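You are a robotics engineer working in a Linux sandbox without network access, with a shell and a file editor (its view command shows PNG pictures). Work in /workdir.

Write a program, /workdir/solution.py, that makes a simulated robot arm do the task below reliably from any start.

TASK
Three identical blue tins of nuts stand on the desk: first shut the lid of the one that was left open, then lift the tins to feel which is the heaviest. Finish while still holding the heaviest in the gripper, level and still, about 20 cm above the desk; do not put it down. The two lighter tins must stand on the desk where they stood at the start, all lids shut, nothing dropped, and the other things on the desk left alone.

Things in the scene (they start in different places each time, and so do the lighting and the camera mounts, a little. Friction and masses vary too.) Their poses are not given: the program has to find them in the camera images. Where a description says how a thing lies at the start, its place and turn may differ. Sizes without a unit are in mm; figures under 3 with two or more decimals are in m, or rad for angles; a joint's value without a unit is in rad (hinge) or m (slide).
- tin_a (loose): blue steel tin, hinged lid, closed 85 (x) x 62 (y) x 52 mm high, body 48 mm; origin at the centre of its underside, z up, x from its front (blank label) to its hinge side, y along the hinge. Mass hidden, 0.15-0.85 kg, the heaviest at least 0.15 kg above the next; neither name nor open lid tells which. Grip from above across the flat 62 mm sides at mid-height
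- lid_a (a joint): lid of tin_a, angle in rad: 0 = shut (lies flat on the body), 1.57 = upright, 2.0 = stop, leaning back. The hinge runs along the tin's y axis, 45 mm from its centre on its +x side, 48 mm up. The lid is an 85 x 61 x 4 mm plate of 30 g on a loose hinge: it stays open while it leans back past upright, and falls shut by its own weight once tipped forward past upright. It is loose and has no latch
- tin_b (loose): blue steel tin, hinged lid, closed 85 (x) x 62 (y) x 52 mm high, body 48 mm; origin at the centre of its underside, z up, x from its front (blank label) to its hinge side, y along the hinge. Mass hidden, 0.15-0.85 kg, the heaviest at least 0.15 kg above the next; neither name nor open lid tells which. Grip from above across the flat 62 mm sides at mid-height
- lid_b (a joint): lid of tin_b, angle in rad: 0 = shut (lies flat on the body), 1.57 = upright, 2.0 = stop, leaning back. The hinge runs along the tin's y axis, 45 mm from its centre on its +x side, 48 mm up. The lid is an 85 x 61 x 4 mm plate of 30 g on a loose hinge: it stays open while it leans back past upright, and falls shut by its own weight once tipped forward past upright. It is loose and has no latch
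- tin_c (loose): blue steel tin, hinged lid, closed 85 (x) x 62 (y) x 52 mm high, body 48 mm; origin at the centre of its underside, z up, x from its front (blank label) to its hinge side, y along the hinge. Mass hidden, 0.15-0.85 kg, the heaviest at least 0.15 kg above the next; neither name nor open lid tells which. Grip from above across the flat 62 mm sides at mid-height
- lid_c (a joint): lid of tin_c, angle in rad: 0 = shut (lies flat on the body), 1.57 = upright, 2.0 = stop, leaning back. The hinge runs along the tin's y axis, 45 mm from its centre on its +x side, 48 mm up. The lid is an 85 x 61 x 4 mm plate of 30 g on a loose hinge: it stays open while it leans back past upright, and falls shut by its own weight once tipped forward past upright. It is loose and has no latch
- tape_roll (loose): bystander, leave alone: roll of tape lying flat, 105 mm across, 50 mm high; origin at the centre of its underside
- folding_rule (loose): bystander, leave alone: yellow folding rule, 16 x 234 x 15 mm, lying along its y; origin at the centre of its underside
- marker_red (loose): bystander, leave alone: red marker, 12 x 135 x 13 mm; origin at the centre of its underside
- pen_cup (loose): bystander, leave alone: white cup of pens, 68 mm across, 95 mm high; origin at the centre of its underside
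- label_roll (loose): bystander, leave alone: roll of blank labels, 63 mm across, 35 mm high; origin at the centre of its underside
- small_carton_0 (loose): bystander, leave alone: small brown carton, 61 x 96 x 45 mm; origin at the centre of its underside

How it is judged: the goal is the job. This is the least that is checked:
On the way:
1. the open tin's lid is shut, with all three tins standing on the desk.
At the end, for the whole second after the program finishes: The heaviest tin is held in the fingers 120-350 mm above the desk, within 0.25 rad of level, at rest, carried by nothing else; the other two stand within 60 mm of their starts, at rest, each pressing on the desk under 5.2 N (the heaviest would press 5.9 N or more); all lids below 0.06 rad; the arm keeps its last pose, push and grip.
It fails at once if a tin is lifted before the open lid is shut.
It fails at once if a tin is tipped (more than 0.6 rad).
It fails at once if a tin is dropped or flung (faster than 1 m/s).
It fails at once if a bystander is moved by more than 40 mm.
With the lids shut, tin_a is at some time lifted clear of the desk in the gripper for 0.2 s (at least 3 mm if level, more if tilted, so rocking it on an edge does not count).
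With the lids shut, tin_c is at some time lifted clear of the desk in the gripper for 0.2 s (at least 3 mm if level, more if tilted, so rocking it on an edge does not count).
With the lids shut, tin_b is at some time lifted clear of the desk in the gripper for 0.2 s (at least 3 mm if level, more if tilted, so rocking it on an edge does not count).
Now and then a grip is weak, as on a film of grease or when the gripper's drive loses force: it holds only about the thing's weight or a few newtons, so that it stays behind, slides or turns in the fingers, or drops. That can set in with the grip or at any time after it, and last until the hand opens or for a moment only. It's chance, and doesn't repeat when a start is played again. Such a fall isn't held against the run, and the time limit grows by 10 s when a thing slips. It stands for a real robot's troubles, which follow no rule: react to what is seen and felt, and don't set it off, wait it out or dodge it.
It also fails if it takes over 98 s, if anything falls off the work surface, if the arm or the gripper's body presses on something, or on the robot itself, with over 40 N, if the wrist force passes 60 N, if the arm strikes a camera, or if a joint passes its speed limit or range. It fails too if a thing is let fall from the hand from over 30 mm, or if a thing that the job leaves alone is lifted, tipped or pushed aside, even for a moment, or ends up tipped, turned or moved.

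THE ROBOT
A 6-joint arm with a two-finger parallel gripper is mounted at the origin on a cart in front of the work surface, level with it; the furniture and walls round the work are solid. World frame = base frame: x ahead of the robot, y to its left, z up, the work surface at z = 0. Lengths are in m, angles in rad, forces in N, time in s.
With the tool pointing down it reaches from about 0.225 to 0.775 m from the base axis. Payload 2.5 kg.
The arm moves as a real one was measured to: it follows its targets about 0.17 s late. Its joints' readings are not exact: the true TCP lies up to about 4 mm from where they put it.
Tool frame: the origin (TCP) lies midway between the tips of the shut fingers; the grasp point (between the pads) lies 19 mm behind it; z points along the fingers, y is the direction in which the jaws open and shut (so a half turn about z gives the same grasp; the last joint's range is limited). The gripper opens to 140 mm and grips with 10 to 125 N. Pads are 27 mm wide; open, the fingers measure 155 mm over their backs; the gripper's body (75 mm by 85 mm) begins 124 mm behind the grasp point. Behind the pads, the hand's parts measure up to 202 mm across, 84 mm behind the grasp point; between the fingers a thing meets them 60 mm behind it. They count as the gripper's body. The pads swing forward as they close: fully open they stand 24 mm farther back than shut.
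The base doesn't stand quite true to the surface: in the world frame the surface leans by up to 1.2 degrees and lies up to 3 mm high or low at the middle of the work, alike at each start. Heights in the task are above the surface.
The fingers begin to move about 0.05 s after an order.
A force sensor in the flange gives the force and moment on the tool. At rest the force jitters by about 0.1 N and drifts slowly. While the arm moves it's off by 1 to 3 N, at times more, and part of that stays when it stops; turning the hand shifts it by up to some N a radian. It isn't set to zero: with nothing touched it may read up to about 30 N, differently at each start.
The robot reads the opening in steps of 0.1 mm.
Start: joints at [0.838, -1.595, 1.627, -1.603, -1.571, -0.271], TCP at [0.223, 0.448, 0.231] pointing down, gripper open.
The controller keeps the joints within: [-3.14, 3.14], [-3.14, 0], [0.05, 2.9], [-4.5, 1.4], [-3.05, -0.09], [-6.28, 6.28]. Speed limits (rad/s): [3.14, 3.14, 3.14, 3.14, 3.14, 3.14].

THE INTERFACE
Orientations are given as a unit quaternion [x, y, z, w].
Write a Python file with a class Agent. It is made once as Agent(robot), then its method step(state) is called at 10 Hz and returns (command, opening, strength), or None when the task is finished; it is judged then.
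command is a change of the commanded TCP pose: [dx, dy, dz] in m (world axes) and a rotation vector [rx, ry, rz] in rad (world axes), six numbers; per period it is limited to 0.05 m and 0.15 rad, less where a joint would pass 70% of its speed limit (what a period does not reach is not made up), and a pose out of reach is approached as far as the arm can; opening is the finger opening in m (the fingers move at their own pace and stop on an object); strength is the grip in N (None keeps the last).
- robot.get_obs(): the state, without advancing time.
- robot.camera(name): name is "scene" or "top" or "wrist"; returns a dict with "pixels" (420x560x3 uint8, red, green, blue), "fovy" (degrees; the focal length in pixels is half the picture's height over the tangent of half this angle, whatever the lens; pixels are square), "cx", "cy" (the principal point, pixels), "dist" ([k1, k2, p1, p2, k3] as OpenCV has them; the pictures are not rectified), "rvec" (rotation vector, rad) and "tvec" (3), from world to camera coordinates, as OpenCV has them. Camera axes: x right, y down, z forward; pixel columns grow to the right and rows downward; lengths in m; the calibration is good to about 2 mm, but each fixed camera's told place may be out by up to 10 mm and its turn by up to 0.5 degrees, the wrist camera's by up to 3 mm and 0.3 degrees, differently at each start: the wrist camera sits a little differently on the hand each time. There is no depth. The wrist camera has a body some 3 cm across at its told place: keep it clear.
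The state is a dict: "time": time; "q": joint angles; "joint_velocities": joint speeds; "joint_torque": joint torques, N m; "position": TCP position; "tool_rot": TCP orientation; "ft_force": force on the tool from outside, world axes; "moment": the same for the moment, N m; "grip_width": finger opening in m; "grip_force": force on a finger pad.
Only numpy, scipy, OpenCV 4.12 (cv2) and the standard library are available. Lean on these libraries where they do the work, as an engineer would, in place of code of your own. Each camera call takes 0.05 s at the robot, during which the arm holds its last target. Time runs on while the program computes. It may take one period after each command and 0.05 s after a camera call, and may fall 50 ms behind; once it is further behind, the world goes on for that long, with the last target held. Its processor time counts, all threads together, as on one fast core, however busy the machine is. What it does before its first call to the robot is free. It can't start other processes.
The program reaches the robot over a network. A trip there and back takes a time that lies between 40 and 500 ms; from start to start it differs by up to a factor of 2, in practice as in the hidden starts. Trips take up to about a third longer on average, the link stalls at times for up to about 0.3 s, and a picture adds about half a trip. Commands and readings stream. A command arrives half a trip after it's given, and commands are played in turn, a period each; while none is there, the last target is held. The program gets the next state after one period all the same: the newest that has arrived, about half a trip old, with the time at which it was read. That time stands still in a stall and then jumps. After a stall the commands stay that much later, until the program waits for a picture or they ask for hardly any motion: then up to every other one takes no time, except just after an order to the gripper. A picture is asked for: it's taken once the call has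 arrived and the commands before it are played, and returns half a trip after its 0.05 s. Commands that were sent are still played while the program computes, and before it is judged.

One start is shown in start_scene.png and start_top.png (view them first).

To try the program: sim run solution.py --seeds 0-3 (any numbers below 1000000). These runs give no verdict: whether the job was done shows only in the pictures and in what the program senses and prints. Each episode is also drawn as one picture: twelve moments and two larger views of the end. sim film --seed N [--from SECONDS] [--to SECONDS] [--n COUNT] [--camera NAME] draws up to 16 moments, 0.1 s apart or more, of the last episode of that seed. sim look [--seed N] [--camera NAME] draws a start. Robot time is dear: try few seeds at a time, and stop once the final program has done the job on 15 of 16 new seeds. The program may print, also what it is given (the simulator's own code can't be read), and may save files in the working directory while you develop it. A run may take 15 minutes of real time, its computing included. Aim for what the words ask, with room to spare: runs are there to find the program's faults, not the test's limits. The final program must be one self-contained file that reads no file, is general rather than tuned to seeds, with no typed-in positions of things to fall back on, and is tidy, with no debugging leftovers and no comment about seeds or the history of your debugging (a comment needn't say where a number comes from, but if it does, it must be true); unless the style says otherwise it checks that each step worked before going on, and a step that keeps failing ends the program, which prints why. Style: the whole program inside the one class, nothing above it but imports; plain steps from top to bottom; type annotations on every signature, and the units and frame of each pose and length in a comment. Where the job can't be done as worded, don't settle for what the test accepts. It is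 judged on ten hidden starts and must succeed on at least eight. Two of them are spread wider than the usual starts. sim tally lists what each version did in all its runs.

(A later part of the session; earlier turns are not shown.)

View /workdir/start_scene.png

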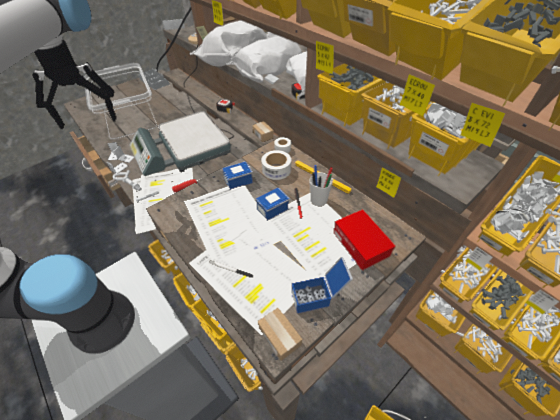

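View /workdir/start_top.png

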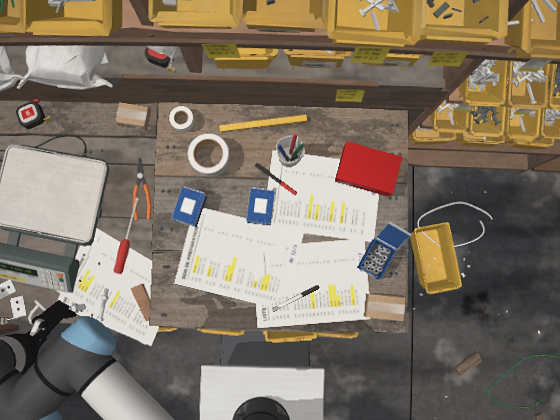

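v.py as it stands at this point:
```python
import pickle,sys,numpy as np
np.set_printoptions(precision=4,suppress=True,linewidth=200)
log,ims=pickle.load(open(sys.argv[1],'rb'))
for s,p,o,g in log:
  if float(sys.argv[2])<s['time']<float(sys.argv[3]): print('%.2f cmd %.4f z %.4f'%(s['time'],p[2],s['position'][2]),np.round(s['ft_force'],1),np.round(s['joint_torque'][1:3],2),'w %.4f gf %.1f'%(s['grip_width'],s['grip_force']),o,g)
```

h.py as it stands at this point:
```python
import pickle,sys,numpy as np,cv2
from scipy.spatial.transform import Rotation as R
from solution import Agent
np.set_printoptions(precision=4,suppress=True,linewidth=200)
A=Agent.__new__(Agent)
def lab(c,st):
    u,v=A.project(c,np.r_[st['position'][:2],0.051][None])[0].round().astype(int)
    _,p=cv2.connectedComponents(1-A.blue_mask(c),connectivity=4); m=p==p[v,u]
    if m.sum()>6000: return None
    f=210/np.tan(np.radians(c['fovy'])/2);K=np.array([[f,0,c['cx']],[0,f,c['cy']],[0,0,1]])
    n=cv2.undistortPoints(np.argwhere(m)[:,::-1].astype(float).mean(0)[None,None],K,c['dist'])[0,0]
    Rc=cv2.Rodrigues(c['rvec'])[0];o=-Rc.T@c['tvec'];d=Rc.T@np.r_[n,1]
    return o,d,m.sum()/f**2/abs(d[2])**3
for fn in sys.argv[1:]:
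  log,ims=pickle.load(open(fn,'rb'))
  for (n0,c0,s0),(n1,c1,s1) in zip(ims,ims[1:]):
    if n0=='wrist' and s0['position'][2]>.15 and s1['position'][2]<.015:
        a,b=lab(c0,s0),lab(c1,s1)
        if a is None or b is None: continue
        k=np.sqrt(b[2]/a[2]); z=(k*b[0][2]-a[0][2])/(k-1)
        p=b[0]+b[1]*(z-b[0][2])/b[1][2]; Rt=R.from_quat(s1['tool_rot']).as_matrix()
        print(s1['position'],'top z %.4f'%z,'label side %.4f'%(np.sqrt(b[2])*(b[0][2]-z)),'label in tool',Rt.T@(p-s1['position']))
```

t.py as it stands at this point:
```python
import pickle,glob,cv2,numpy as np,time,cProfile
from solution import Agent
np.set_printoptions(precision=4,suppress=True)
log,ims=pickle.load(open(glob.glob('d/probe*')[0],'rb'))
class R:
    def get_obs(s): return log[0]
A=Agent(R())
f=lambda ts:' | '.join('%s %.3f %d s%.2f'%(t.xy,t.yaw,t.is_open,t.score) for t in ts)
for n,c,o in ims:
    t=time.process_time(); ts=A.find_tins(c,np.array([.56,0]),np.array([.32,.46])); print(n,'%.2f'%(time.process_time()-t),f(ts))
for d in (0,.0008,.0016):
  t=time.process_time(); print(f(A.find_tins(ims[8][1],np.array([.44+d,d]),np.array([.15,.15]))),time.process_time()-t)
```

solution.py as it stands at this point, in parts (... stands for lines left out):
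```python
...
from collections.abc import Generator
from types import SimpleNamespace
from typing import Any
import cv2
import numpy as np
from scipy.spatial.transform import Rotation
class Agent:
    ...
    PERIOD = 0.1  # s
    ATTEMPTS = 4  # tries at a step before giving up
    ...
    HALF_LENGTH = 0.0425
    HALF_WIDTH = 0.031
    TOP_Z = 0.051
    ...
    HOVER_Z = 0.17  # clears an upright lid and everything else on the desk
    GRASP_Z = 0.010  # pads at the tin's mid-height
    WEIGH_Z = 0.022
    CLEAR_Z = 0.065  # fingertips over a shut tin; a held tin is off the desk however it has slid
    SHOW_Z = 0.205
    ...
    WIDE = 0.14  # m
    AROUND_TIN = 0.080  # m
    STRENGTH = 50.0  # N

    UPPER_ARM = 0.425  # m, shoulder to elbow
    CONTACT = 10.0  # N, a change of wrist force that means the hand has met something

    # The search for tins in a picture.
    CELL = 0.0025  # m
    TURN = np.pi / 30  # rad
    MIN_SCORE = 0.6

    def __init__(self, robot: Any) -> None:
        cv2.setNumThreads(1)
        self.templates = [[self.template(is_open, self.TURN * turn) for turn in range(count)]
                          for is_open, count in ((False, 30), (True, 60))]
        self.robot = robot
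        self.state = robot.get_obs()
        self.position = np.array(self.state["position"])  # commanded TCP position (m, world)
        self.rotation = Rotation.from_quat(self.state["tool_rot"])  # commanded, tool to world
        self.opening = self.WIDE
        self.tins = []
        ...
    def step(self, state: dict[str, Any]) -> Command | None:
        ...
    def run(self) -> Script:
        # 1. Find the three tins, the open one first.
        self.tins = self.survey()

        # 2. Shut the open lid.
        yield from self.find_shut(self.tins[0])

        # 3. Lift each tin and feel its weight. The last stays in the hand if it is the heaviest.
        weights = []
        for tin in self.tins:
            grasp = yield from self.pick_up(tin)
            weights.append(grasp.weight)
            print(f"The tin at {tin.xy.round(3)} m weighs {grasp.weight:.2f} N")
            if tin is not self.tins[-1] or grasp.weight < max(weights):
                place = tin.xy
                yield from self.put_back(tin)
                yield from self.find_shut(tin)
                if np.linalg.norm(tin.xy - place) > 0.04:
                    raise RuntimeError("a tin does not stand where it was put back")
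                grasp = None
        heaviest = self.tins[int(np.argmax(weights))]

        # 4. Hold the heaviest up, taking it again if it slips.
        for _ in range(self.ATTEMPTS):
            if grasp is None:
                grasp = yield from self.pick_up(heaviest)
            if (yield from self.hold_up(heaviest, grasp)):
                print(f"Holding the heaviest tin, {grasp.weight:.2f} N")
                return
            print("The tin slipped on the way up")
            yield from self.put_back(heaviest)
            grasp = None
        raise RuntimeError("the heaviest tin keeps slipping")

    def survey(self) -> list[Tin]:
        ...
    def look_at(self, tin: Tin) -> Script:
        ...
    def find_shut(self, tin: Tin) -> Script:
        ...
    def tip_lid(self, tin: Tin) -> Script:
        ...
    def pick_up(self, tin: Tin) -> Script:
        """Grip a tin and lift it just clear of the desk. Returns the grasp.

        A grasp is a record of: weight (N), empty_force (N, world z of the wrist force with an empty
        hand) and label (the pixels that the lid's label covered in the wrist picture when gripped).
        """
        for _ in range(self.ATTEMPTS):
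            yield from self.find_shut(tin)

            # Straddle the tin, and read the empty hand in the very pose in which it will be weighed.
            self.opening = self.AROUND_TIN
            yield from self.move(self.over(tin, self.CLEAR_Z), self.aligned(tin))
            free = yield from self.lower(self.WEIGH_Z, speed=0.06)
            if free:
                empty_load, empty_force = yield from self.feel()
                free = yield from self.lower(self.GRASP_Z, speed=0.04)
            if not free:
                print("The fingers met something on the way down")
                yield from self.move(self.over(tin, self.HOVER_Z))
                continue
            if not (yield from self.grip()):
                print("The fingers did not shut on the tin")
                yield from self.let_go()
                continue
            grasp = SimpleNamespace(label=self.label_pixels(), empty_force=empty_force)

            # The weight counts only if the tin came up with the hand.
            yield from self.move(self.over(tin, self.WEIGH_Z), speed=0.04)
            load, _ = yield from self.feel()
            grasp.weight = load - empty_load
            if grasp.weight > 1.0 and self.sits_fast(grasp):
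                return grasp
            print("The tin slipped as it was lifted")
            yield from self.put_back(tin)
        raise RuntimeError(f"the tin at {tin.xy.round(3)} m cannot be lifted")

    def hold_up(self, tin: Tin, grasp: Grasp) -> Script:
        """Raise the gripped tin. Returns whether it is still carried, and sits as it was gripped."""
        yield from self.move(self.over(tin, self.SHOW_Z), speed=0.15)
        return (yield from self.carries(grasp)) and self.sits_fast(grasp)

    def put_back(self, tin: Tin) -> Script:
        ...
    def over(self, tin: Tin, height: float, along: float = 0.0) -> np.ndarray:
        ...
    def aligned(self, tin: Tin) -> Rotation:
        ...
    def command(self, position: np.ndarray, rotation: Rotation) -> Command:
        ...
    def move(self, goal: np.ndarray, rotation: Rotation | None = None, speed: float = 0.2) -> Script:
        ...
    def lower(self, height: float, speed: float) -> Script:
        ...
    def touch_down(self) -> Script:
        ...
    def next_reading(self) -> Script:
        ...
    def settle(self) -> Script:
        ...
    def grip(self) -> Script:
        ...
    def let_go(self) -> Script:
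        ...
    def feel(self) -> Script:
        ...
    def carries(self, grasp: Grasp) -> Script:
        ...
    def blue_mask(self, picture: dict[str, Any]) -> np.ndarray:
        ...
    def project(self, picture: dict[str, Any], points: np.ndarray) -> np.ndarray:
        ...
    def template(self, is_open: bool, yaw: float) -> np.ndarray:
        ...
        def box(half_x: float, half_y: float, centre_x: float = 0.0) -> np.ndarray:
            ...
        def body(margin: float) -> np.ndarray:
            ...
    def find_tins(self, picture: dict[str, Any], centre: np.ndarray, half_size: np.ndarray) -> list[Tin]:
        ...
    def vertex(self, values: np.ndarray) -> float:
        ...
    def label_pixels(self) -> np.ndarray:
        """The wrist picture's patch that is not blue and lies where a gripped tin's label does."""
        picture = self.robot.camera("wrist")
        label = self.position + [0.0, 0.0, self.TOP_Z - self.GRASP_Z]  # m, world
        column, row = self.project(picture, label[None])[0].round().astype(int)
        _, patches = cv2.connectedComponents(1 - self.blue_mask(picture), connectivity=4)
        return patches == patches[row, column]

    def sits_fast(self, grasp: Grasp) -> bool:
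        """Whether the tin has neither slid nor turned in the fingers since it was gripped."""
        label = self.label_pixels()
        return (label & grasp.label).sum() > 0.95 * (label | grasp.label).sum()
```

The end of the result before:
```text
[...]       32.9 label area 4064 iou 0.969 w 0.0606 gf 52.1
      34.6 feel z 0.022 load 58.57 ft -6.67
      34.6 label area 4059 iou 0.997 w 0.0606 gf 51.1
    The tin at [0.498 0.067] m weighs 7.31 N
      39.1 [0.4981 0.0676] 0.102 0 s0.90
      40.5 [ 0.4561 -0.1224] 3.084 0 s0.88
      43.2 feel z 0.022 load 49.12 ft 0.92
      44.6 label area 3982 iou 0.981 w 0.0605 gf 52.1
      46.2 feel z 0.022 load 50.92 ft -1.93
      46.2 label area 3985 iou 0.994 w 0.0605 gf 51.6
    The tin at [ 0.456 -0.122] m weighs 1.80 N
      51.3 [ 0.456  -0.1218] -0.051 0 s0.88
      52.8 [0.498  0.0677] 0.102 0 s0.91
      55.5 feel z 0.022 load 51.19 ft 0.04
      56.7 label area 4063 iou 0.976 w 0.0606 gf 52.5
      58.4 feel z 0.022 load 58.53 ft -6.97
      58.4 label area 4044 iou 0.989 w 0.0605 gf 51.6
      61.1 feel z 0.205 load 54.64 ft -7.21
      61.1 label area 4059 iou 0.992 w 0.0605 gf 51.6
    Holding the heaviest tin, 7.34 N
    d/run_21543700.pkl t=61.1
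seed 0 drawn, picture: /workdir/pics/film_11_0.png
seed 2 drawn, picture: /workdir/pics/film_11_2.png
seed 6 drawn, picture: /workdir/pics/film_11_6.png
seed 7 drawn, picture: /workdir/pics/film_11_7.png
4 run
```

```bash
cd /workdir; python3 - <<'E'
s=open('solution.py').read()
def rep(a,b):
    global s
    assert a in s,a
    s=s.replace(a,b)
rep("if grasp.weight > 1.0 and self.sits_fast(grasp):","grasp.overlap = self.overlap(grasp)\n            if grasp.weight > 1.0 and grasp.overlap > self.LIFTED:")
rep("""        hand) and label (the pixels that the lid's label covered in the wrist picture when gripped).
""","""        hand), label (the pixels that the lid's label covered in the wrist picture when gripped) and
        overlap (how well the label still covered them once lifted).
""")
rep("""        yield from self.move(self.over(tin, self.SHOW_Z), speed=0.15)
        return (yield from self.carries(grasp)) and self.sits_fast(grasp)""","""        if grasp.overlap < self.UNMOVED:
            return False
        yield from self.move(self.over(tin, self.SHOW_Z), speed=0.15)
        return (yield from self.carries(grasp)) and self.overlap(grasp) > self.UNMOVED""")
rep('"""Raise the gripped tin. Returns','"""Raise a firmly gripped tin. Returns')
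rep("The tin slipped on the way up","The heaviest tin slipped; taking it again")
i=s.index("    def sits_fast")
s=s[:i]+'''    def overlap(self, grasp: Grasp) -> float:
        """1 if the tin sits as it was gripped, less the more it has slid or turned in the fingers."""
        label = self.label_pixels()
        return float((label & grasp.label).sum() / (label | grasp.label).sum())
'''
rep("    MIN_SCORE = 0.6\n","""    MIN_SCORE = 0.6

    # How well a held tin's label must overlap where it was in the wrist picture when gripped.
    LIFTED = 0.90  # slid less than about 5 mm, so still clear of the desk
    UNMOVED = 0.96  # slid less than about 2 mm
""")
open('solution.py','w').write(s)
E
cat solution.py devtail.py > dev.py; cat dev.py > dev2.py; cat >> dev2.py <<'E'
    def carries(s,g):
        r=yield from super().carries(g); n=getattr(s,'n',0); s.n=n+1
        return r and n>0
E
sim run dev2.py --seeds 14 | grep -v feel; sim run dev.py --seeds 12,24,33,10 | grep -v feel
```

```text
seed 14: ran (72.53 s, 0.49 s of it while the program computed)
  peaks (forces smoothed over 0.04 s; joint_speed as a share of its limit): {'wrist_N': 13.49, 'joint_speed': 0.27}
  printed:
      0.0 [0.5992 0.0696] 0.639 0 s0.83 | [0.4287 0.0943] 6.090 1 s0.81 | [ 0.4742 -0.1809] 0.486 0 s0.79
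      3.2 [0.4286 0.0895] 6.068 1 s0.62
      7.0 [0.4282 0.0897] 2.938 0 s0.86
      7.8 [0.4282 0.0895] 2.936 0 s0.87
      11.6 label area 4157 iou 1.000 w 0.0606 gf 53.1
      13.2 label area 3772 iou 0.761 w 0.0603 gf 48.9
    The tin slipped as it was lifted
      19.0 [0.4278 0.0893] 2.936 0 s0.86
      23.0 label area 4104 iou 0.770 w 0.0606 gf 52.9
      24.6 label area 4109 iou 0.996 w 0.0606 gf 52.3
    The tin at [0.428 0.089] m weighs 4.01 N
      29.2 [0.4278 0.089 ] 2.939 0 s0.86
      31.5 [0.5988 0.0609] 0.639 0 s0.87
      35.3 label area 4019 iou 0.956 w 0.0605 gf 52.3
      36.9 label area 4017 iou 0.999 w 0.0605 gf 51.9
    The tin at [0.599 0.061] m weighs 1.73 N
      41.1 [0.5992 0.0607] 0.636 0 s0.90
      42.8 [ 0.4747 -0.189 ] 0.478 0 s0.86
      46.6 label area 3915 iou 0.974 w 0.0605 gf 52.1
      48.3 label area 3921 iou 0.993 w 0.0605 gf 51.1
    The tin at [ 0.475 -0.189] m weighs 6.63 N
    The heaviest tin slipped; taking it again
      63.1 [ 0.4749 -0.1892] 0.487 0 s0.86
      67.0 label area 3938 iou 0.975 w 0.0605 gf 51.9
      68.6 label area 3939 iou 0.999 w 0.0605 gf 51.1
      71.0 label area 3929 iou 0.995 w 0.0605 gf 51.1
    Holding the heaviest tin, 6.67 N
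    d/run_21567622.pkl t=71.0
seed 14 drawn, picture: /workdir/pics/film_12_14.png
1 run
seed 12: ran (63.28 s, 0.37 s of it while the program computed)
  peaks (forces smoothed over 0.04 s; joint_speed as a share of its limit): {'wrist_N': 19.38, 'joint_speed': 0.43}
  printed:
      0.0 [ 0.4346 -0.1584] 2.850 0 s0.85 | [0.5208 0.0503] 3.067 0 s0.84 | [0.5318 0.174 ] 5.945 1 s0.77
      3.5 [0.5296 0.1733] 5.932 1 s0.84
      7.3 [0.529  0.1732] 2.782 0 s0.88
      8.3 [0.5289 0.1731] 2.782 0 s0.88
      12.1 label area 4172 iou 1.000 w 0.0606 gf 53.8
      13.8 label area 4167 iou 0.996 w 0.0606 gf 53.0
    The tin at [0.529 0.173] m weighs 3.73 N
      18.4 [0.5294 0.1737] 2.782 0 s0.87
      19.7 [0.5182 0.0474] 3.061 0 s0.90
      23.7 label area 4089 iou 0.969 w 0.0605 gf 53.2
      25.3 label area 3926 iou 0.897 w 0.0600 gf 64.4
    The tin slipped as it was lifted
      29.0 [0.5185 0.048 ] 3.058 0 s0.89
      33.2 label area 4084 iou 0.906 w 0.0605 gf 53.4
      34.8 label area 4079 iou 0.996 w 0.0605 gf 52.4
    The tin at [0.518 0.048] m weighs 7.18 N
      39.4 [0.5185 0.0489] 3.059 0 s0.89
      41.0 [ 0.435  -0.1625] 2.843 0 s0.89
      45.1 label area 4024 iou 0.972 w 0.0605 gf 52.1
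      46.7 label area 4023 iou 0.997 w 0.0605 gf 51.6
    The tin at [ 0.435 -0.162] m weighs 1.75 N
      51.9 [ 0.4352 -0.1617] 2.839 0 s0.89
      53.6 [0.5184 0.049 ] 3.061 0 s0.91
      57.4 label area 4083 iou 0.973 w 0.0605 gf 53.3
      59.1 label area 4078 iou 0.996 w 0.0605 gf 52.2
      61.7 label area 4069 iou 0.997 w 0.0605 gf 52.2
    Holding the heaviest tin, 7.10 N
    d/run_21582774.pkl t=61.7
seed 24: ran (55.34 s, 0.45 s of it while the program computed)
  peaks (forces smoothed over 0.04 s; joint_speed as a share of its limit): {'wrist_N': 13.28, 'joint_speed': 0.41}
  printed:
      0.0 [0.4417 0.0655] 2.795 0 s0.83 | [ 0.5217 -0.2248] 0.104 1 s0.79 | [0.404  0.2496] -0.017 0 s0.79
      3.6 [ 0.5347 -0.2343] 0.102 1 s0.79
      7.7 [ 0.5348 -0.2344] 0.107 0 s0.89
      8.6 [ 0.5348 -0.2345] 0.106 0 s0.90
      12.6 label area 3788 iou 1.000 w 0.0604 gf 52.8
      14.5 label area 3780 iou 0.997 w 0.0604 gf 52.2
    The tin at [ 0.535 -0.234] m weighs 3.30 N
      19.2 [ 0.5344 -0.2319] 0.108 0 s0.90
      21.1 [0.4514 0.0587] 2.785 0 s0.87
      25.2 label area 3963 iou 0.954 w 0.0606 gf 53.6
      26.8 label area 3958 iou 0.996 w 0.0606 gf 52.3
    The tin at [0.451 0.059] m weighs 7.43 N
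      31.5 [0.4521 0.0615] 2.796 0 s0.88
      33.0 [0.4114 0.2419] -0.010 0 s0.91
      37.0 label area 4083 iou 0.945 w 0.0607 gf 52.4
      38.6 label area 4083 iou 0.998 w 0.0607 gf 52.0
    The tin at [0.411 0.242] m weighs 1.91 N
      43.6 [0.4112 0.2445] -0.001 0 s0.91
      45.2 [0.452  0.0616] 2.799 0 s0.90
      49.1 label area 3959 iou 0.942 w 0.0606 gf 53.6
      50.9 label area 3955 iou 0.997 w 0.0606 gf 52.3
      53.7 label area 3959 iou 0.996 w 0.0606 gf 52.3
    Holding the heaviest tin, 7.33 N
    d/run_21582370.pkl t=53.7
seed 33: ran (55.25 s, 0.47 s of it while the program computed)
  peaks (forces smoothed over 0.04 s; joint_speed as a share of its limit): {'wrist_N': 23.9, 'joint_speed': 0.34}
  printed:
      0.0 [ 0.5151 -0.0458] 2.848 0 s0.84 | [ 0.4017 -0.2445] 2.932 0 s0.79 | [0.5969 0.2082] 5.860 1 s0.74
      3.7 [0.5991 0.211 ] 5.840 1 s0.86
      7.7 [0.5988 0.2111] 2.703 0 s0.90
      8.5 [0.5986 0.2111] 2.702 0 s0.91
      12.4 label area 4000 iou 1.000 w 0.0606 gf 53.2
      14.3 label area 3959 iou 0.986 w 0.0606 gf 52.5
    The tin at [0.599 0.211] m weighs 4.10 N
      19.0 [0.5988 0.2113] 2.705 0 s0.91
      20.8 [ 0.5177 -0.0432] 2.845 0 s0.90
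      24.8 label area 3884 iou 0.975 w 0.0605 gf 53.8
      26.4 label area 3926 iou 0.981 w 0.0605 gf 52.9
    The tin at [ 0.518 -0.043] m weighs 7.78 N
      31.4 [ 0.5183 -0.0429] 2.839 0 s0.90
      33.1 [ 0.4065 -0.2421] 2.933 0 s0.91
      37.0 label area 3871 iou 0.953 w 0.0605 gf 51.9
      38.6 label area 3803 iou 0.924 w 0.0604 gf 51.1
    The tin at [ 0.406 -0.242] m weighs 1.61 N
      43.4 [ 0.4069 -0.2423] 2.930 0 s0.91
      45.0 [ 0.5181 -0.0428] 2.837 0 s0.91
      49.2 label area 3873 iou 0.953 w 0.0605 gf 54.0
      50.9 label area 3873 iou 1.000 w 0.0605 gf 52.8
      53.6 label area 3871 iou 0.999 w 0.0605 gf 52.9
    Holding the heaviest tin, 7.65 N
    d/run_21581774.pkl t=53.6
seed 10: ran (55.12 s, 0.41 s of it while the program computed)
  peaks (forces smoothed over 0.04 s; joint_speed as a share of its limit): {'wrist_N': 18.19, 'joint_speed': 0.33}
  printed:
      0.0 [ 0.4591 -0.0606] 0.010 0 s0.85 | [0.5121 0.1003] 6.222 1 s0.82 | [ 0.4216 -0.2623] 2.485 0 s0.80
      3.1 [0.5106 0.1036] 6.203 1 s0.76
      7.1 [0.5104 0.1037] 3.065 0 s0.89
      7.9 [0.5103 0.1038] 3.068 0 s0.89
      11.9 label area 3951 iou 1.000 w 0.0606 gf 52.9
      13.7 label area 3952 iou 0.999 w 0.0606 gf 52.3
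    The tin at [0.51  0.104] m weighs 3.43 N
      18.6 [0.5105 0.1064] 3.067 0 s0.90
      20.0 [ 0.4567 -0.0595] 0.019 0 s0.88
      24.1 label area 3884 iou 0.983 w 0.0605 gf 52.3
      25.7 label area 3882 iou 0.997 w 0.0605 gf 51.2
    The tin at [ 0.457 -0.059] m weighs 8.15 N
      30.5 [ 0.4568 -0.0569] 0.030 0 s0.90
      32.4 [ 0.4238 -0.2616] 2.486 0 s0.88
      36.4 label area 3833 iou 0.985 w 0.0605 gf 53.1
      38.0 label area 3829 iou 0.997 w 0.0605 gf 52.5
    The tin at [ 0.424 -0.262] m weighs 1.98 N
      43.0 [ 0.4251 -0.2591] 2.502 0 s0.88
      45.0 [ 0.4566 -0.0568] 0.021 0 s0.90
      49.0 label area 3901 iou 0.979 w 0.0605 gf 52.3
      50.7 label area 3904 iou 0.996 w 0.0605 gf 51.2
      53.5 label area 3908 iou 0.998 w 0.0605 gf 51.2
    Holding the heaviest tin, 8.12 N
    d/run_21581078.pkl t=53.5
seed 10 drawn, picture: /workdir/pics/film_16_10.png
seed 12 drawn, picture: /workdir/pics/film_16_12.png
seed 24 drawn, picture: /workdir/pics/film_16_24.png
seed 33 drawn, picture: /workdir/pics/film_16_33.png
4 run
```

```bash
cd /workdir; cat > v.py <<'E'
import pickle,sys,numpy as np,cv2
from solution import Agent
A=Agent.__new__(Agent); t=[]
for fn,i in (('21567622',1),('21581078',1),('21543425',1),('21581774',4)):
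    log,ims=pickle.load(open(f'd/run_{fn}.pkl','rb')); c=ims[i][1]
    a=c['pixels'][:300,130:430,::-1]; m=cv2.cvtColor(A.blue_mask(c)[:300,130:430]*255,cv2.COLOR_GRAY2BGR)
    t.append(cv2.resize(np.vstack([a,m]),None,fx=1.6,fy=1.6,interpolation=cv2.INTER_NEAREST))
cv2.imwrite('m.png',np.hstack(t))
E
python3 v.py; python3 h.py d/run_*.pkl | cut -c1-110
```

View /workdir/m.png

```text
[0.46   0.1291 0.0103] top z 0.0541 label side 0.0341 label in tool [ 0.0006 -0.0019 -0.0438]
[ 0.4366 -0.0256  0.0104] top z 0.0473 label side 0.0351 label in tool [-0.0025 -0.0019 -0.0369]
[ 0.473  -0.1559  0.0107] top z 0.0499 label side 0.0342 label in tool [-0.0013 -0.002  -0.0392]
[0.587  0.0904 0.0103] top z 0.0534 label side 0.0339 label in tool [ 0.0008  0.0009 -0.0431]
[0.4271 0.0134 0.0104] top z 0.0512 label side 0.0344 label in tool [-0.0007  0.001  -0.0408]
[ 0.4885 -0.1812  0.0103] top z 0.0556 label side 0.0332 label in tool [ 0.0014  0.0008 -0.0453]
[0.4274 0.0136 0.0104] top z 0.0544 label side 0.0338 label in tool [ 0.0002  0.0009 -0.044 ]
[ 0.4267 -0.1927  0.0103] top z 0.0469 label side 0.0345 label in tool [-0.002   0.0008 -0.0366]
[0.4187 0.1052 0.0103] top z 0.0547 label side 0.0338 label in tool [ 0.0013  0.0006 -0.0443]
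[0.5384 0.1933 0.0103] top z 0.0527 label side 0.0342 label in tool [ 0.0006  0.0006 -0.0424]
[0.5388 0.1925 0.0103] top z 0.0520 label side 0.0340 label in tool [ 0.0007  0.0007 -0.0417]
[0.4193 0.1047 0.0103] top z 0.0526 label side 0.0340 label in tool [-0.0003  0.0007 -0.0422]
[0.6083 0.2575 0.0104] top z 0.0538 label side 0.0340 label in tool [ 0.001  -0.0005 -0.0434]
[0.6085 0.258  0.0104] top z 0.0524 label side 0.0344 label in tool [ 0.0004 -0.0006 -0.042 ]
[0.499  0.0668 0.0105] top z 0.0529 label side 0.0342 label in tool [ 0.     -0.0006 -0.0424]
[ 0.4565 -0.1226  0.0104] top z 0.0498 label side 0.0344 label in tool [-0.0009 -0.0006 -0.0394]
[0.4985 0.0675 0.0105] top z 0.0546 label side 0.0339 label in tool [ 0.0012 -0.0006 -0.0441]
[0.5991 0.1205 0.0104] top z 0.0556 label side 0.0338 label in tool [ 0.001   0.001  -0.0452]
[0.4714 0.078  0.0103] top z 0.0560 label side 0.0339 label in tool [ 0.0012  0.001  -0.0457]
[ 0.448  -0.2508  0.0103] top z 0.0565 label side 0.0334 label in tool [ 0.0014  0.0009 -0.0462]
[0.4711 0.0776 0.0103] top z 0.0562 label side 0.0338 label in tool [ 0.0013  0.001  -0.0459]
[0.4711 0.0773 0.0103] top z 0.0549 label side 0.0341 label in tool [ 0.0008  0.001  -0.0445]
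[0.4285 0.0895 0.0103] top z 0.0453 label side 0.0360 label in tool [-0.0031  0.001  -0.0349]
[0.4281 0.0893 0.0103] top z 0.0443 label side 0.0360 label in tool [-0.0032  0.001  -0.034 ]
[0.5992 0.0608 0.0105] top z 0.0457 label side 0.0354 label in tool [-0.0033  0.001  -0.0352]
[ 0.4749 -0.1891  0.0104] top z 0.0496 label side 0.0342 label in tool [-0.0016  0.0009 -0.0392]
[ 0.4752 -0.1894  0.0104] top z 0.0493 label side 0.0344 label in tool [-0.0021  0.0009 -0.039 ]
[0.5108 0.1038 0.0104] top z 0.0520 label side 0.0339 label in tool [-0.     -0.0019 -0.0415]
[ 0.4574 -0.0599  0.0107] top z 0.0511 label side 0.0338 label in tool [-0.0006 -0.0018 -0.0404]
[ 0.4241 -0.2618  0.0104] top z 0.0461 label side 0.0344 label in tool [-0.0025 -0.002  -0.0358]
[ 0.4573 -0.0573  0.0107] top z 0.0524 label side 0.0336 label in tool [-0.     -0.0018 -0.0418]
[0.5989 0.2111 0.0103] top z 0.0535 label side 0.0338 label in tool [ 0.0005  0.0001 -0.0432]
[ 0.5181 -0.0434  0.0104] top z 0.0564 label side 0.0328 label in tool [ 0.0014 -0.0001 -0.046 ]
[ 0.4067 -0.2424  0.0103] top z 0.0538 label side 0.0332 label in tool [-0.0001 -0.0002 -0.0435]
[ 0.5185 -0.043   0.0104] top z 0.0523 label side 0.0335 label in tool [-0.0001  0.0001 -0.0419]
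[ 0.5351 -0.2348  0.0105] top z 0.0491 label side 0.0337 label in tool [-0.0015 -0.0022 -0.0386]
[0.4519 0.0586 0.0104] top z 0.0538 label side 0.0336 label in tool [ 0.0001 -0.0023 -0.0433]
[0.4118 0.2421 0.0103] top z 0.0585 label side 0.0333 label in tool [ 0.0013 -0.0023 -0.0482]
[0.4525 0.0614 0.0104] top z 0.0513 label side 0.0341 label in tool [-0.0008 -0.0023 -0.0408]
[0.5293 0.173  0.0104] top z 0.0581 label side 0.0336 label in tool [ 0.0024 -0.0003 -0.0477]
[0.5187 0.0472 0.0105] top z 0.0558 label side 0.0338 label in tool [ 0.001  -0.0002 -0.0453]
[0.5189 0.0478 0.0105] top z 0.0555 label side 0.0338 label in tool [ 0.001  -0.0002 -0.045 ]
[ 0.4353 -0.1627  0.0104] top z 0.0540 label side 0.0338 label in tool [ 0.0001 -0.0003 -0.0436]
[0.5189 0.0488 0.0105] top z 0.0561 label side 0.0337 label in tool [ 0.0013 -0.0002 -0.0457]
```

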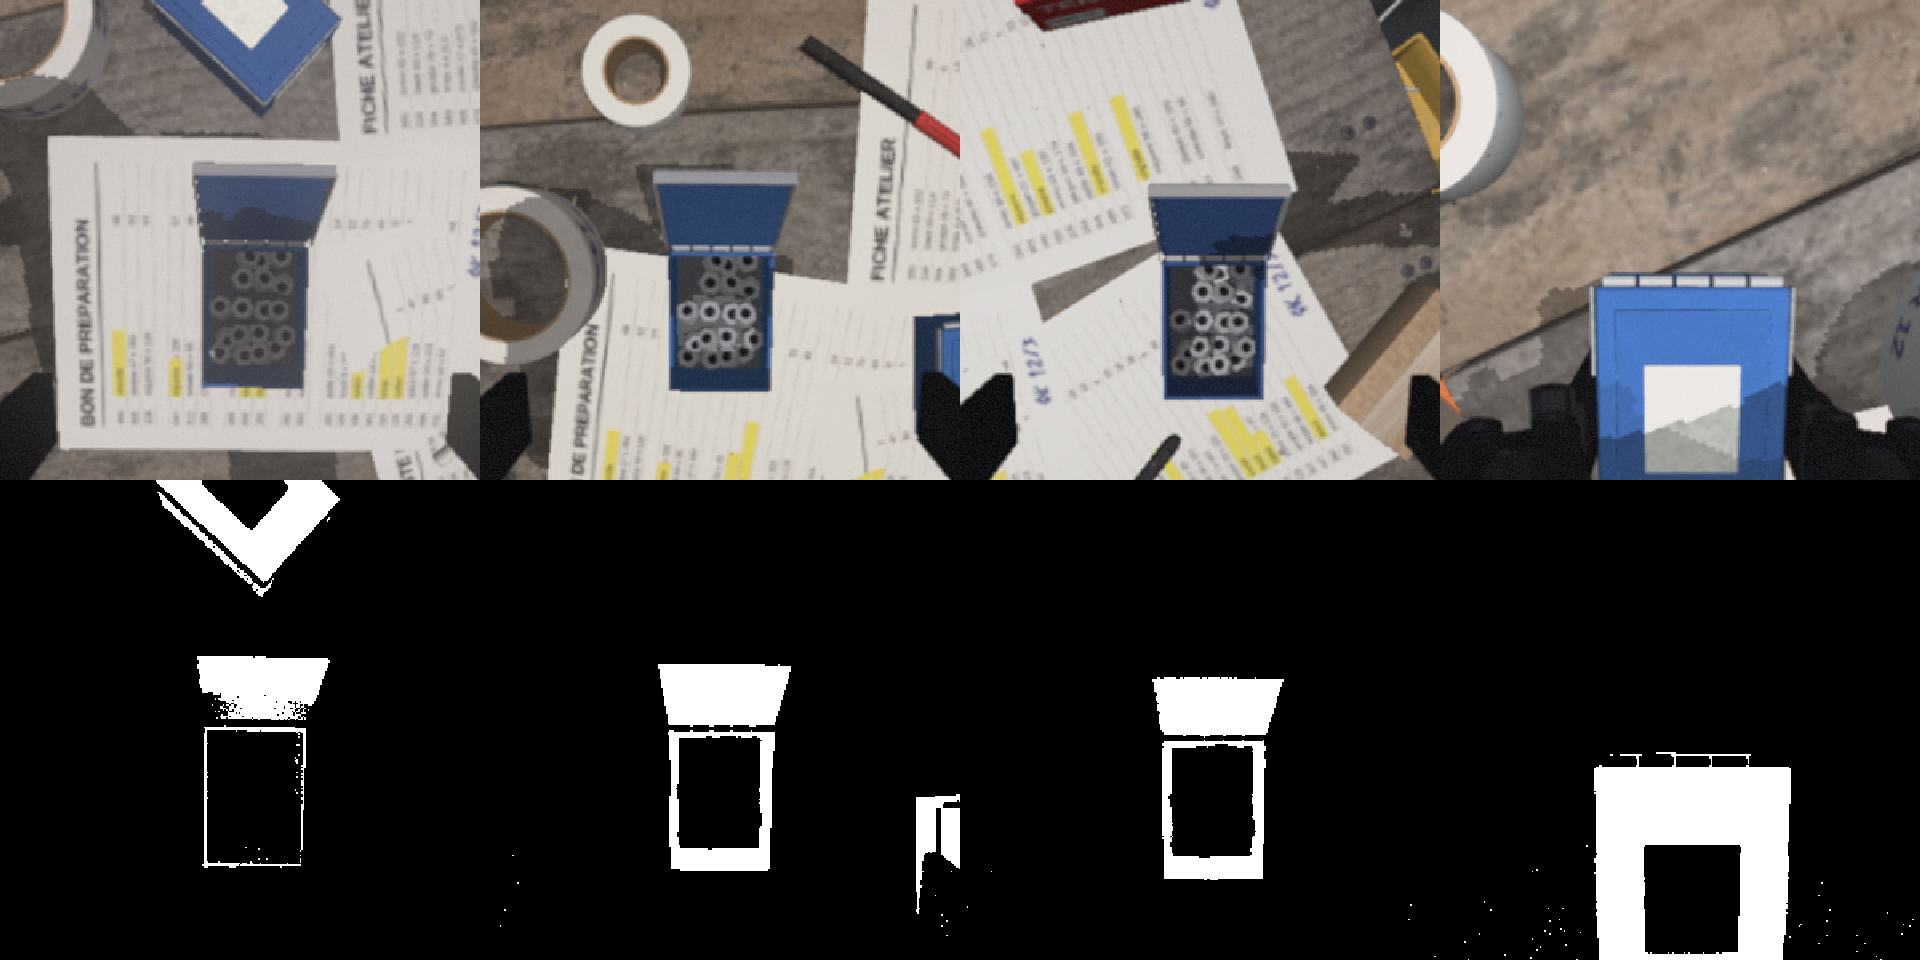

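```bash
cd /workdir; cat > v.py <<'E'
import pickle,sys,numpy as np,cv2,glob
from solution import Agent
log,ims=pickle.load(open(f'd/run_21567622.pkl','rb')); p=ims[1][1]['pixels']
for n,(u,v) in dict(lidsh=(260,215),lid=(260,190),wall=(260,378),nuts=(215,265),paper=(150,330),finger=(15,450),desk=(190,110)).items():
    u=int(u/1.6+130);v=int(v/1.6);print(n,p[v-2:v+3,u-2:u+3].mean((0,1)).round(),p[v-2:v+3,u-2:u+3].std((0,1)).round(1))
for fn in glob.glob('d/run*'):
    log,ims=pickle.load(open(fn,'rb'))
    print(fn,[np.percentile(cv2.blur(i[1]['pixels'],(3,3)).reshape(-1,3),1,axis=0).astype(int).tolist() for i in ims[:6]])
E
python3 v.py
for s in $(seq 40 75); do sim look --seed $s --camera wrist; done >/dev/null; for s in $(seq 40 75); do sim look --seed $s --camera top; done >/dev/null;  python3 -c "
import cv2,numpy as np
im=[cv2.resize(cv2.imread(f'pics/look_{i}.png'),None,fx=.5,fy=.5) for i in range(35,71)]
cv2.imwrite('m2.png',np.vstack([np.hstack(im[i:i+6]) for i in range(0,36,6)]))"
```

View /workdir/m2.png

```text
lidsh [57. 62. 75.] [1.9 1.9 2.2]
lid [ 66.  78. 107.] [1.3 1.5 1.1]
wall [64. 68. 78.] [1.7 1.7 1.4]
nuts [69. 69. 70.] [1.4 1.6 1.8]
paper [201. 196. 192.] [11.  10.7 10.2]
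finger [26. 25. 25.] [2.9 3.2 3.3]
desk [126. 119. 114.] [2.7 2.7 2.5]
d/run_21544809.pkl [[34, 34, 29], [15, 15, 15], [15, 15, 15], [15, 15, 15], [17, 16, 17], [16, 16, 17]]
d/run_21582370.pkl [[31, 30, 24], [15, 14, 15], [14, 14, 15], [14, 14, 15], [16, 15, 16], [16, 16, 16]]
d/run_21543425.pkl [[32, 32, 30], [14, 14, 15], [14, 14, 14], [14, 14, 14], [16, 16, 17], [16, 16, 17]]
d/run_21542522.pkl [[38, 37, 36], [18, 18, 20], [18, 18, 19], [18, 18, 19], [23, 22, 24], [23, 22, 24]]
d/run_21517035.pkl [[37, 36, 32], [20, 20, 21], [19, 19, 20], [19, 19, 20], [20, 19, 20], [20, 20, 21]]
d/run_21581078.pkl [[42, 41, 38], [17, 17, 17], [16, 16, 17], [16, 16, 17], [20, 20, 21], [20, 20, 21]]
d/run_21567622.pkl [[36, 35, 34], [17, 16, 17], [16, 16, 16], [16, 16, 16], [17, 16, 17], [16, 16, 17]]
d/run_21582774.pkl [[35, 35, 30], [17, 17, 18], [17, 17, 18], [17, 17, 18], [15, 15, 16], [15, 15, 16]]
d/run_21581774.pkl [[35, 35, 29], [17, 17, 18], [17, 17, 18], [17, 17, 18], [16, 15, 16], [16, 15, 16]]
d/run_21543700.pkl [[28, 29, 26], [16, 16, 17], [16, 16, 17], [16, 16, 17], [16, 16, 17], [16, 16, 17]]
```

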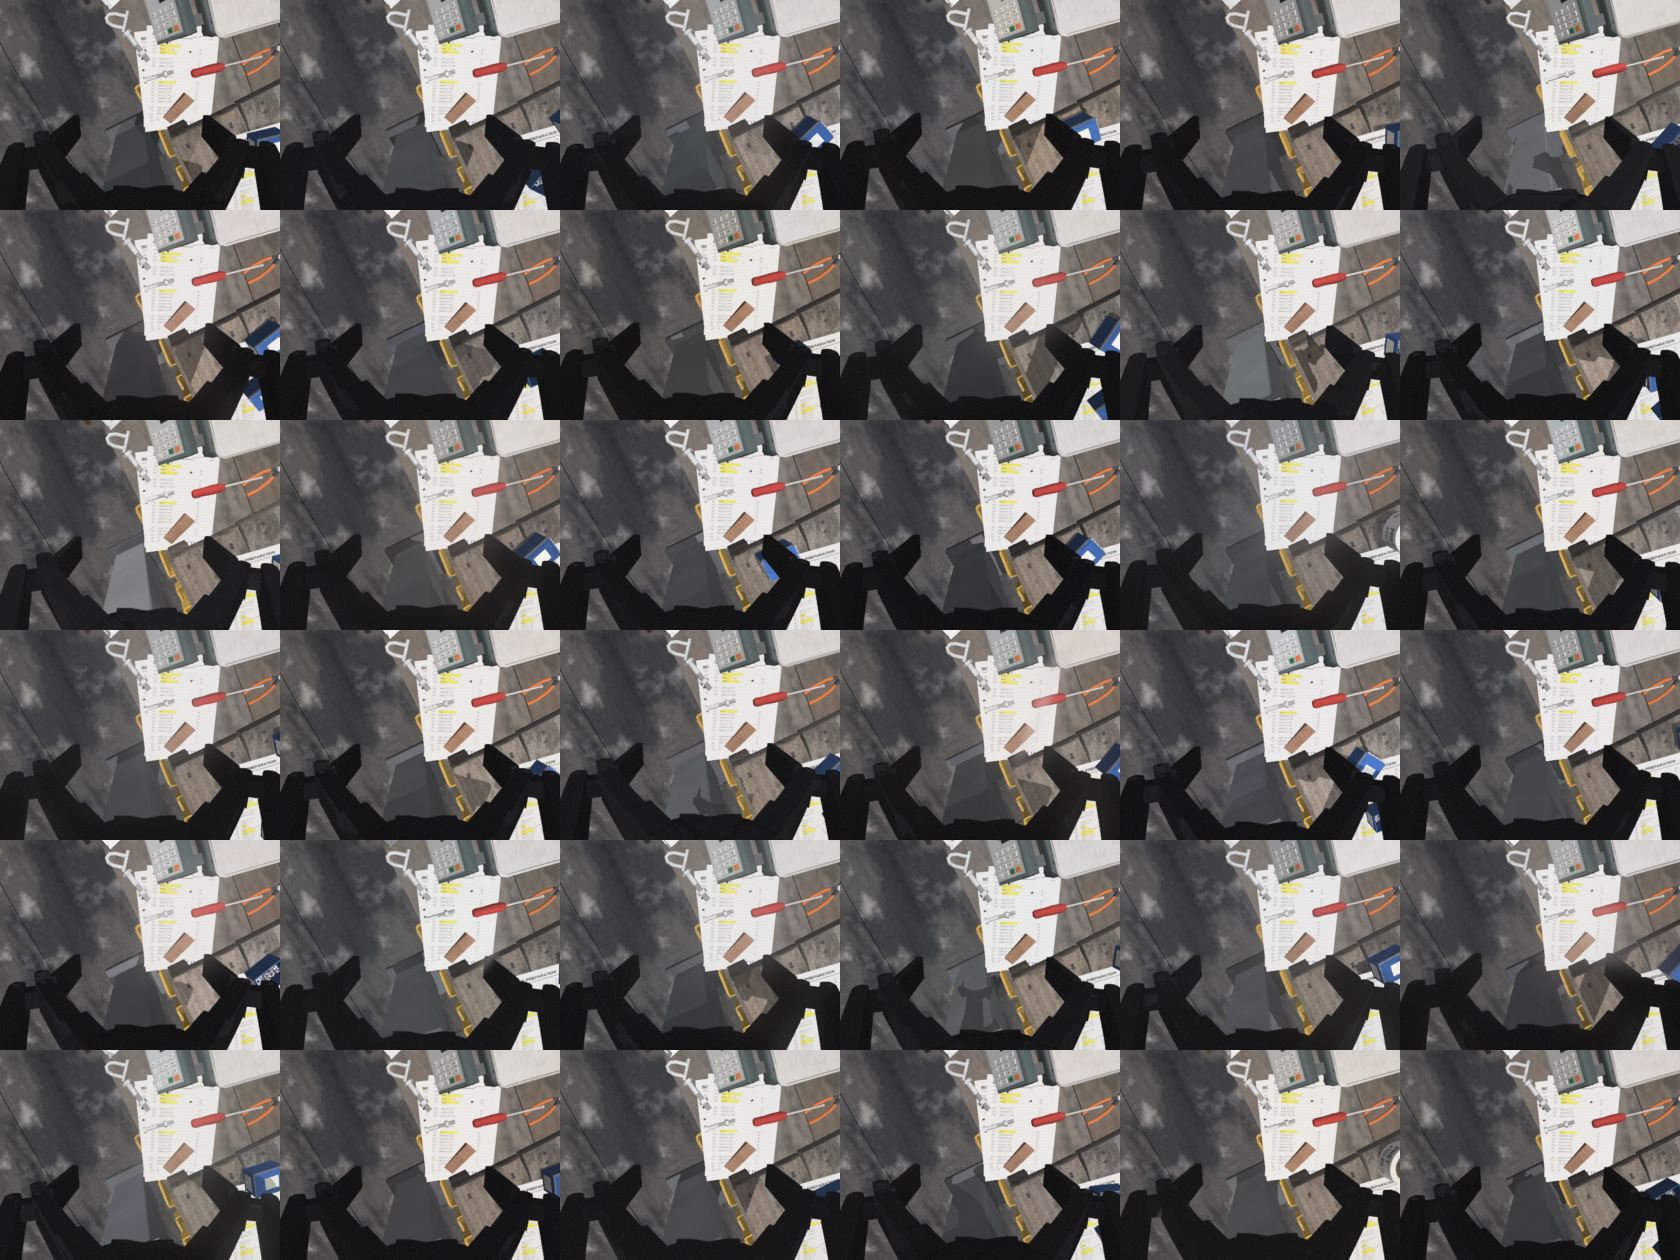

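```bash
cd /workdir; cat > t.py <<'E'
import pickle,glob,cv2,numpy as np,sys
from solution import Agent
from multiprocessing import Pool
log,pims=pickle.load(open(glob.glob('d/probe*')[0],'rb'))
class R:
    def get_obs(s): return log[0]
def mk(k,c):
    class B(Agent):
        MIN_SCORE=0.45
        def blue_mask(s,p):
            if k is None: return Agent.blue_mask(s,p)
            r,g,b=np.moveaxis(p['pixels'].astype(np.float32),2,0)
            return ((b-r>np.maximum(c,k*b))&(g>r)&(b-g>0.5*(b-r))).astype(np.uint8)
    return B(R())
W=[];T=[]
for fn in sorted(glob.glob('d/run*')):
    l,ims=pickle.load(open(fn,'rb'))
    W+=[(c,s) for n,c,s in ims if n=='wrist' and .15<s['position'][2]<.19]
for i in list(range(11,35))+list(range(71,107)):
    c=dict(pims[0][1]);c['pixels']=cv2.imread(f'pics/look_{i}.png')[...,::-1].copy();T.append(c)
def hz(c,h):
    c=dict(c);c['pixels']=np.clip(c['pixels']*(1-h/255)+h*np.array([1,.97,.94]),0,255).astype(np.uint8);return c
def job(a):
    k,cc,h=a;A=mk(k,cc);A0=mk(None,0);o=[];s_=[];e=[]
    for c,s in W:
        t=A.find_tins(hz(c,h),s['position'][:2],np.full(2,.1)); r=A0.find_tins(c,s['position'][:2],np.full(2,.1))[0]
        ok=t and t[0].is_open==r.is_open
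        (o if r.is_open else s_).append(t[0].score if ok else 0)
        if ok:e.append(np.linalg.norm(t[0].xy-r.xy))
    tr=[];gh=[]
    for c in T:
        t=A.find_tins(hz(c,h),np.array([.54,0]),np.array([.22,.38]));tr.append(t[2].score if len(t)>2 and sum(x.is_open for x in t[:3])==1 else 0);gh.append(t[3].score if len(t)>3 else 0)
    return f'{a} open {np.sort(o)[:3].round(2)} shut {np.sort(s_)[:3].round(2)} err {max(e):.4f} top {np.sort(tr)[:3].round(2)} ghost {max(gh):.2f}'
with Pool(4) as p:
    for r in p.map(job,[(k,c,h) for k,c in ((None,0),(.12,9),(.09,7),(.15,9)) for h in (0,35)]):print(r)
E
python3 t.py
```

```text
(None, 0, 0) open [0.63 0.76 0.76] shut [0.85 0.86 0.86] err 0.0000 top [0.   0.68 0.72] ghost 0.55
(None, 0, 35) open [0.   0.51 0.73] shut [0. 0. 0.] err 0.0012 top [0. 0. 0.] ghost 0.55
(0.12, 9, 0) open [0.78 0.79 0.82] shut [0.85 0.85 0.86] err 0.0005 top [0.71 0.71 0.71] ghost 0.56
(0.12, 9, 35) open [0.66 0.77 0.77] shut [0.85 0.86 0.86] err 0.0004 top [0.   0.71 0.73] ghost 0.55
(0.09, 7, 0) open [0.78 0.82 0.82] shut [0.85 0.85 0.86] err 0.0042 top [0.64 0.64 0.65] ghost 0.56
(0.09, 7, 35) open [0.77 0.78 0.79] shut [0.86 0.86 0.86] err 0.0004 top [0.72 0.72 0.73] ghost 0.55
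(0.15, 9, 0) open [0.78 0.78 0.8 ] shut [0.85 0.86 0.86] err 0.0004 top [0.7  0.71 0.73] ghost 0.55
(0.15, 9, 35) open [0.   0.76 0.76] shut [0.48 0.49 0.49] err 0.0006 top [0.   0.68 0.71] ghost 0.55
```

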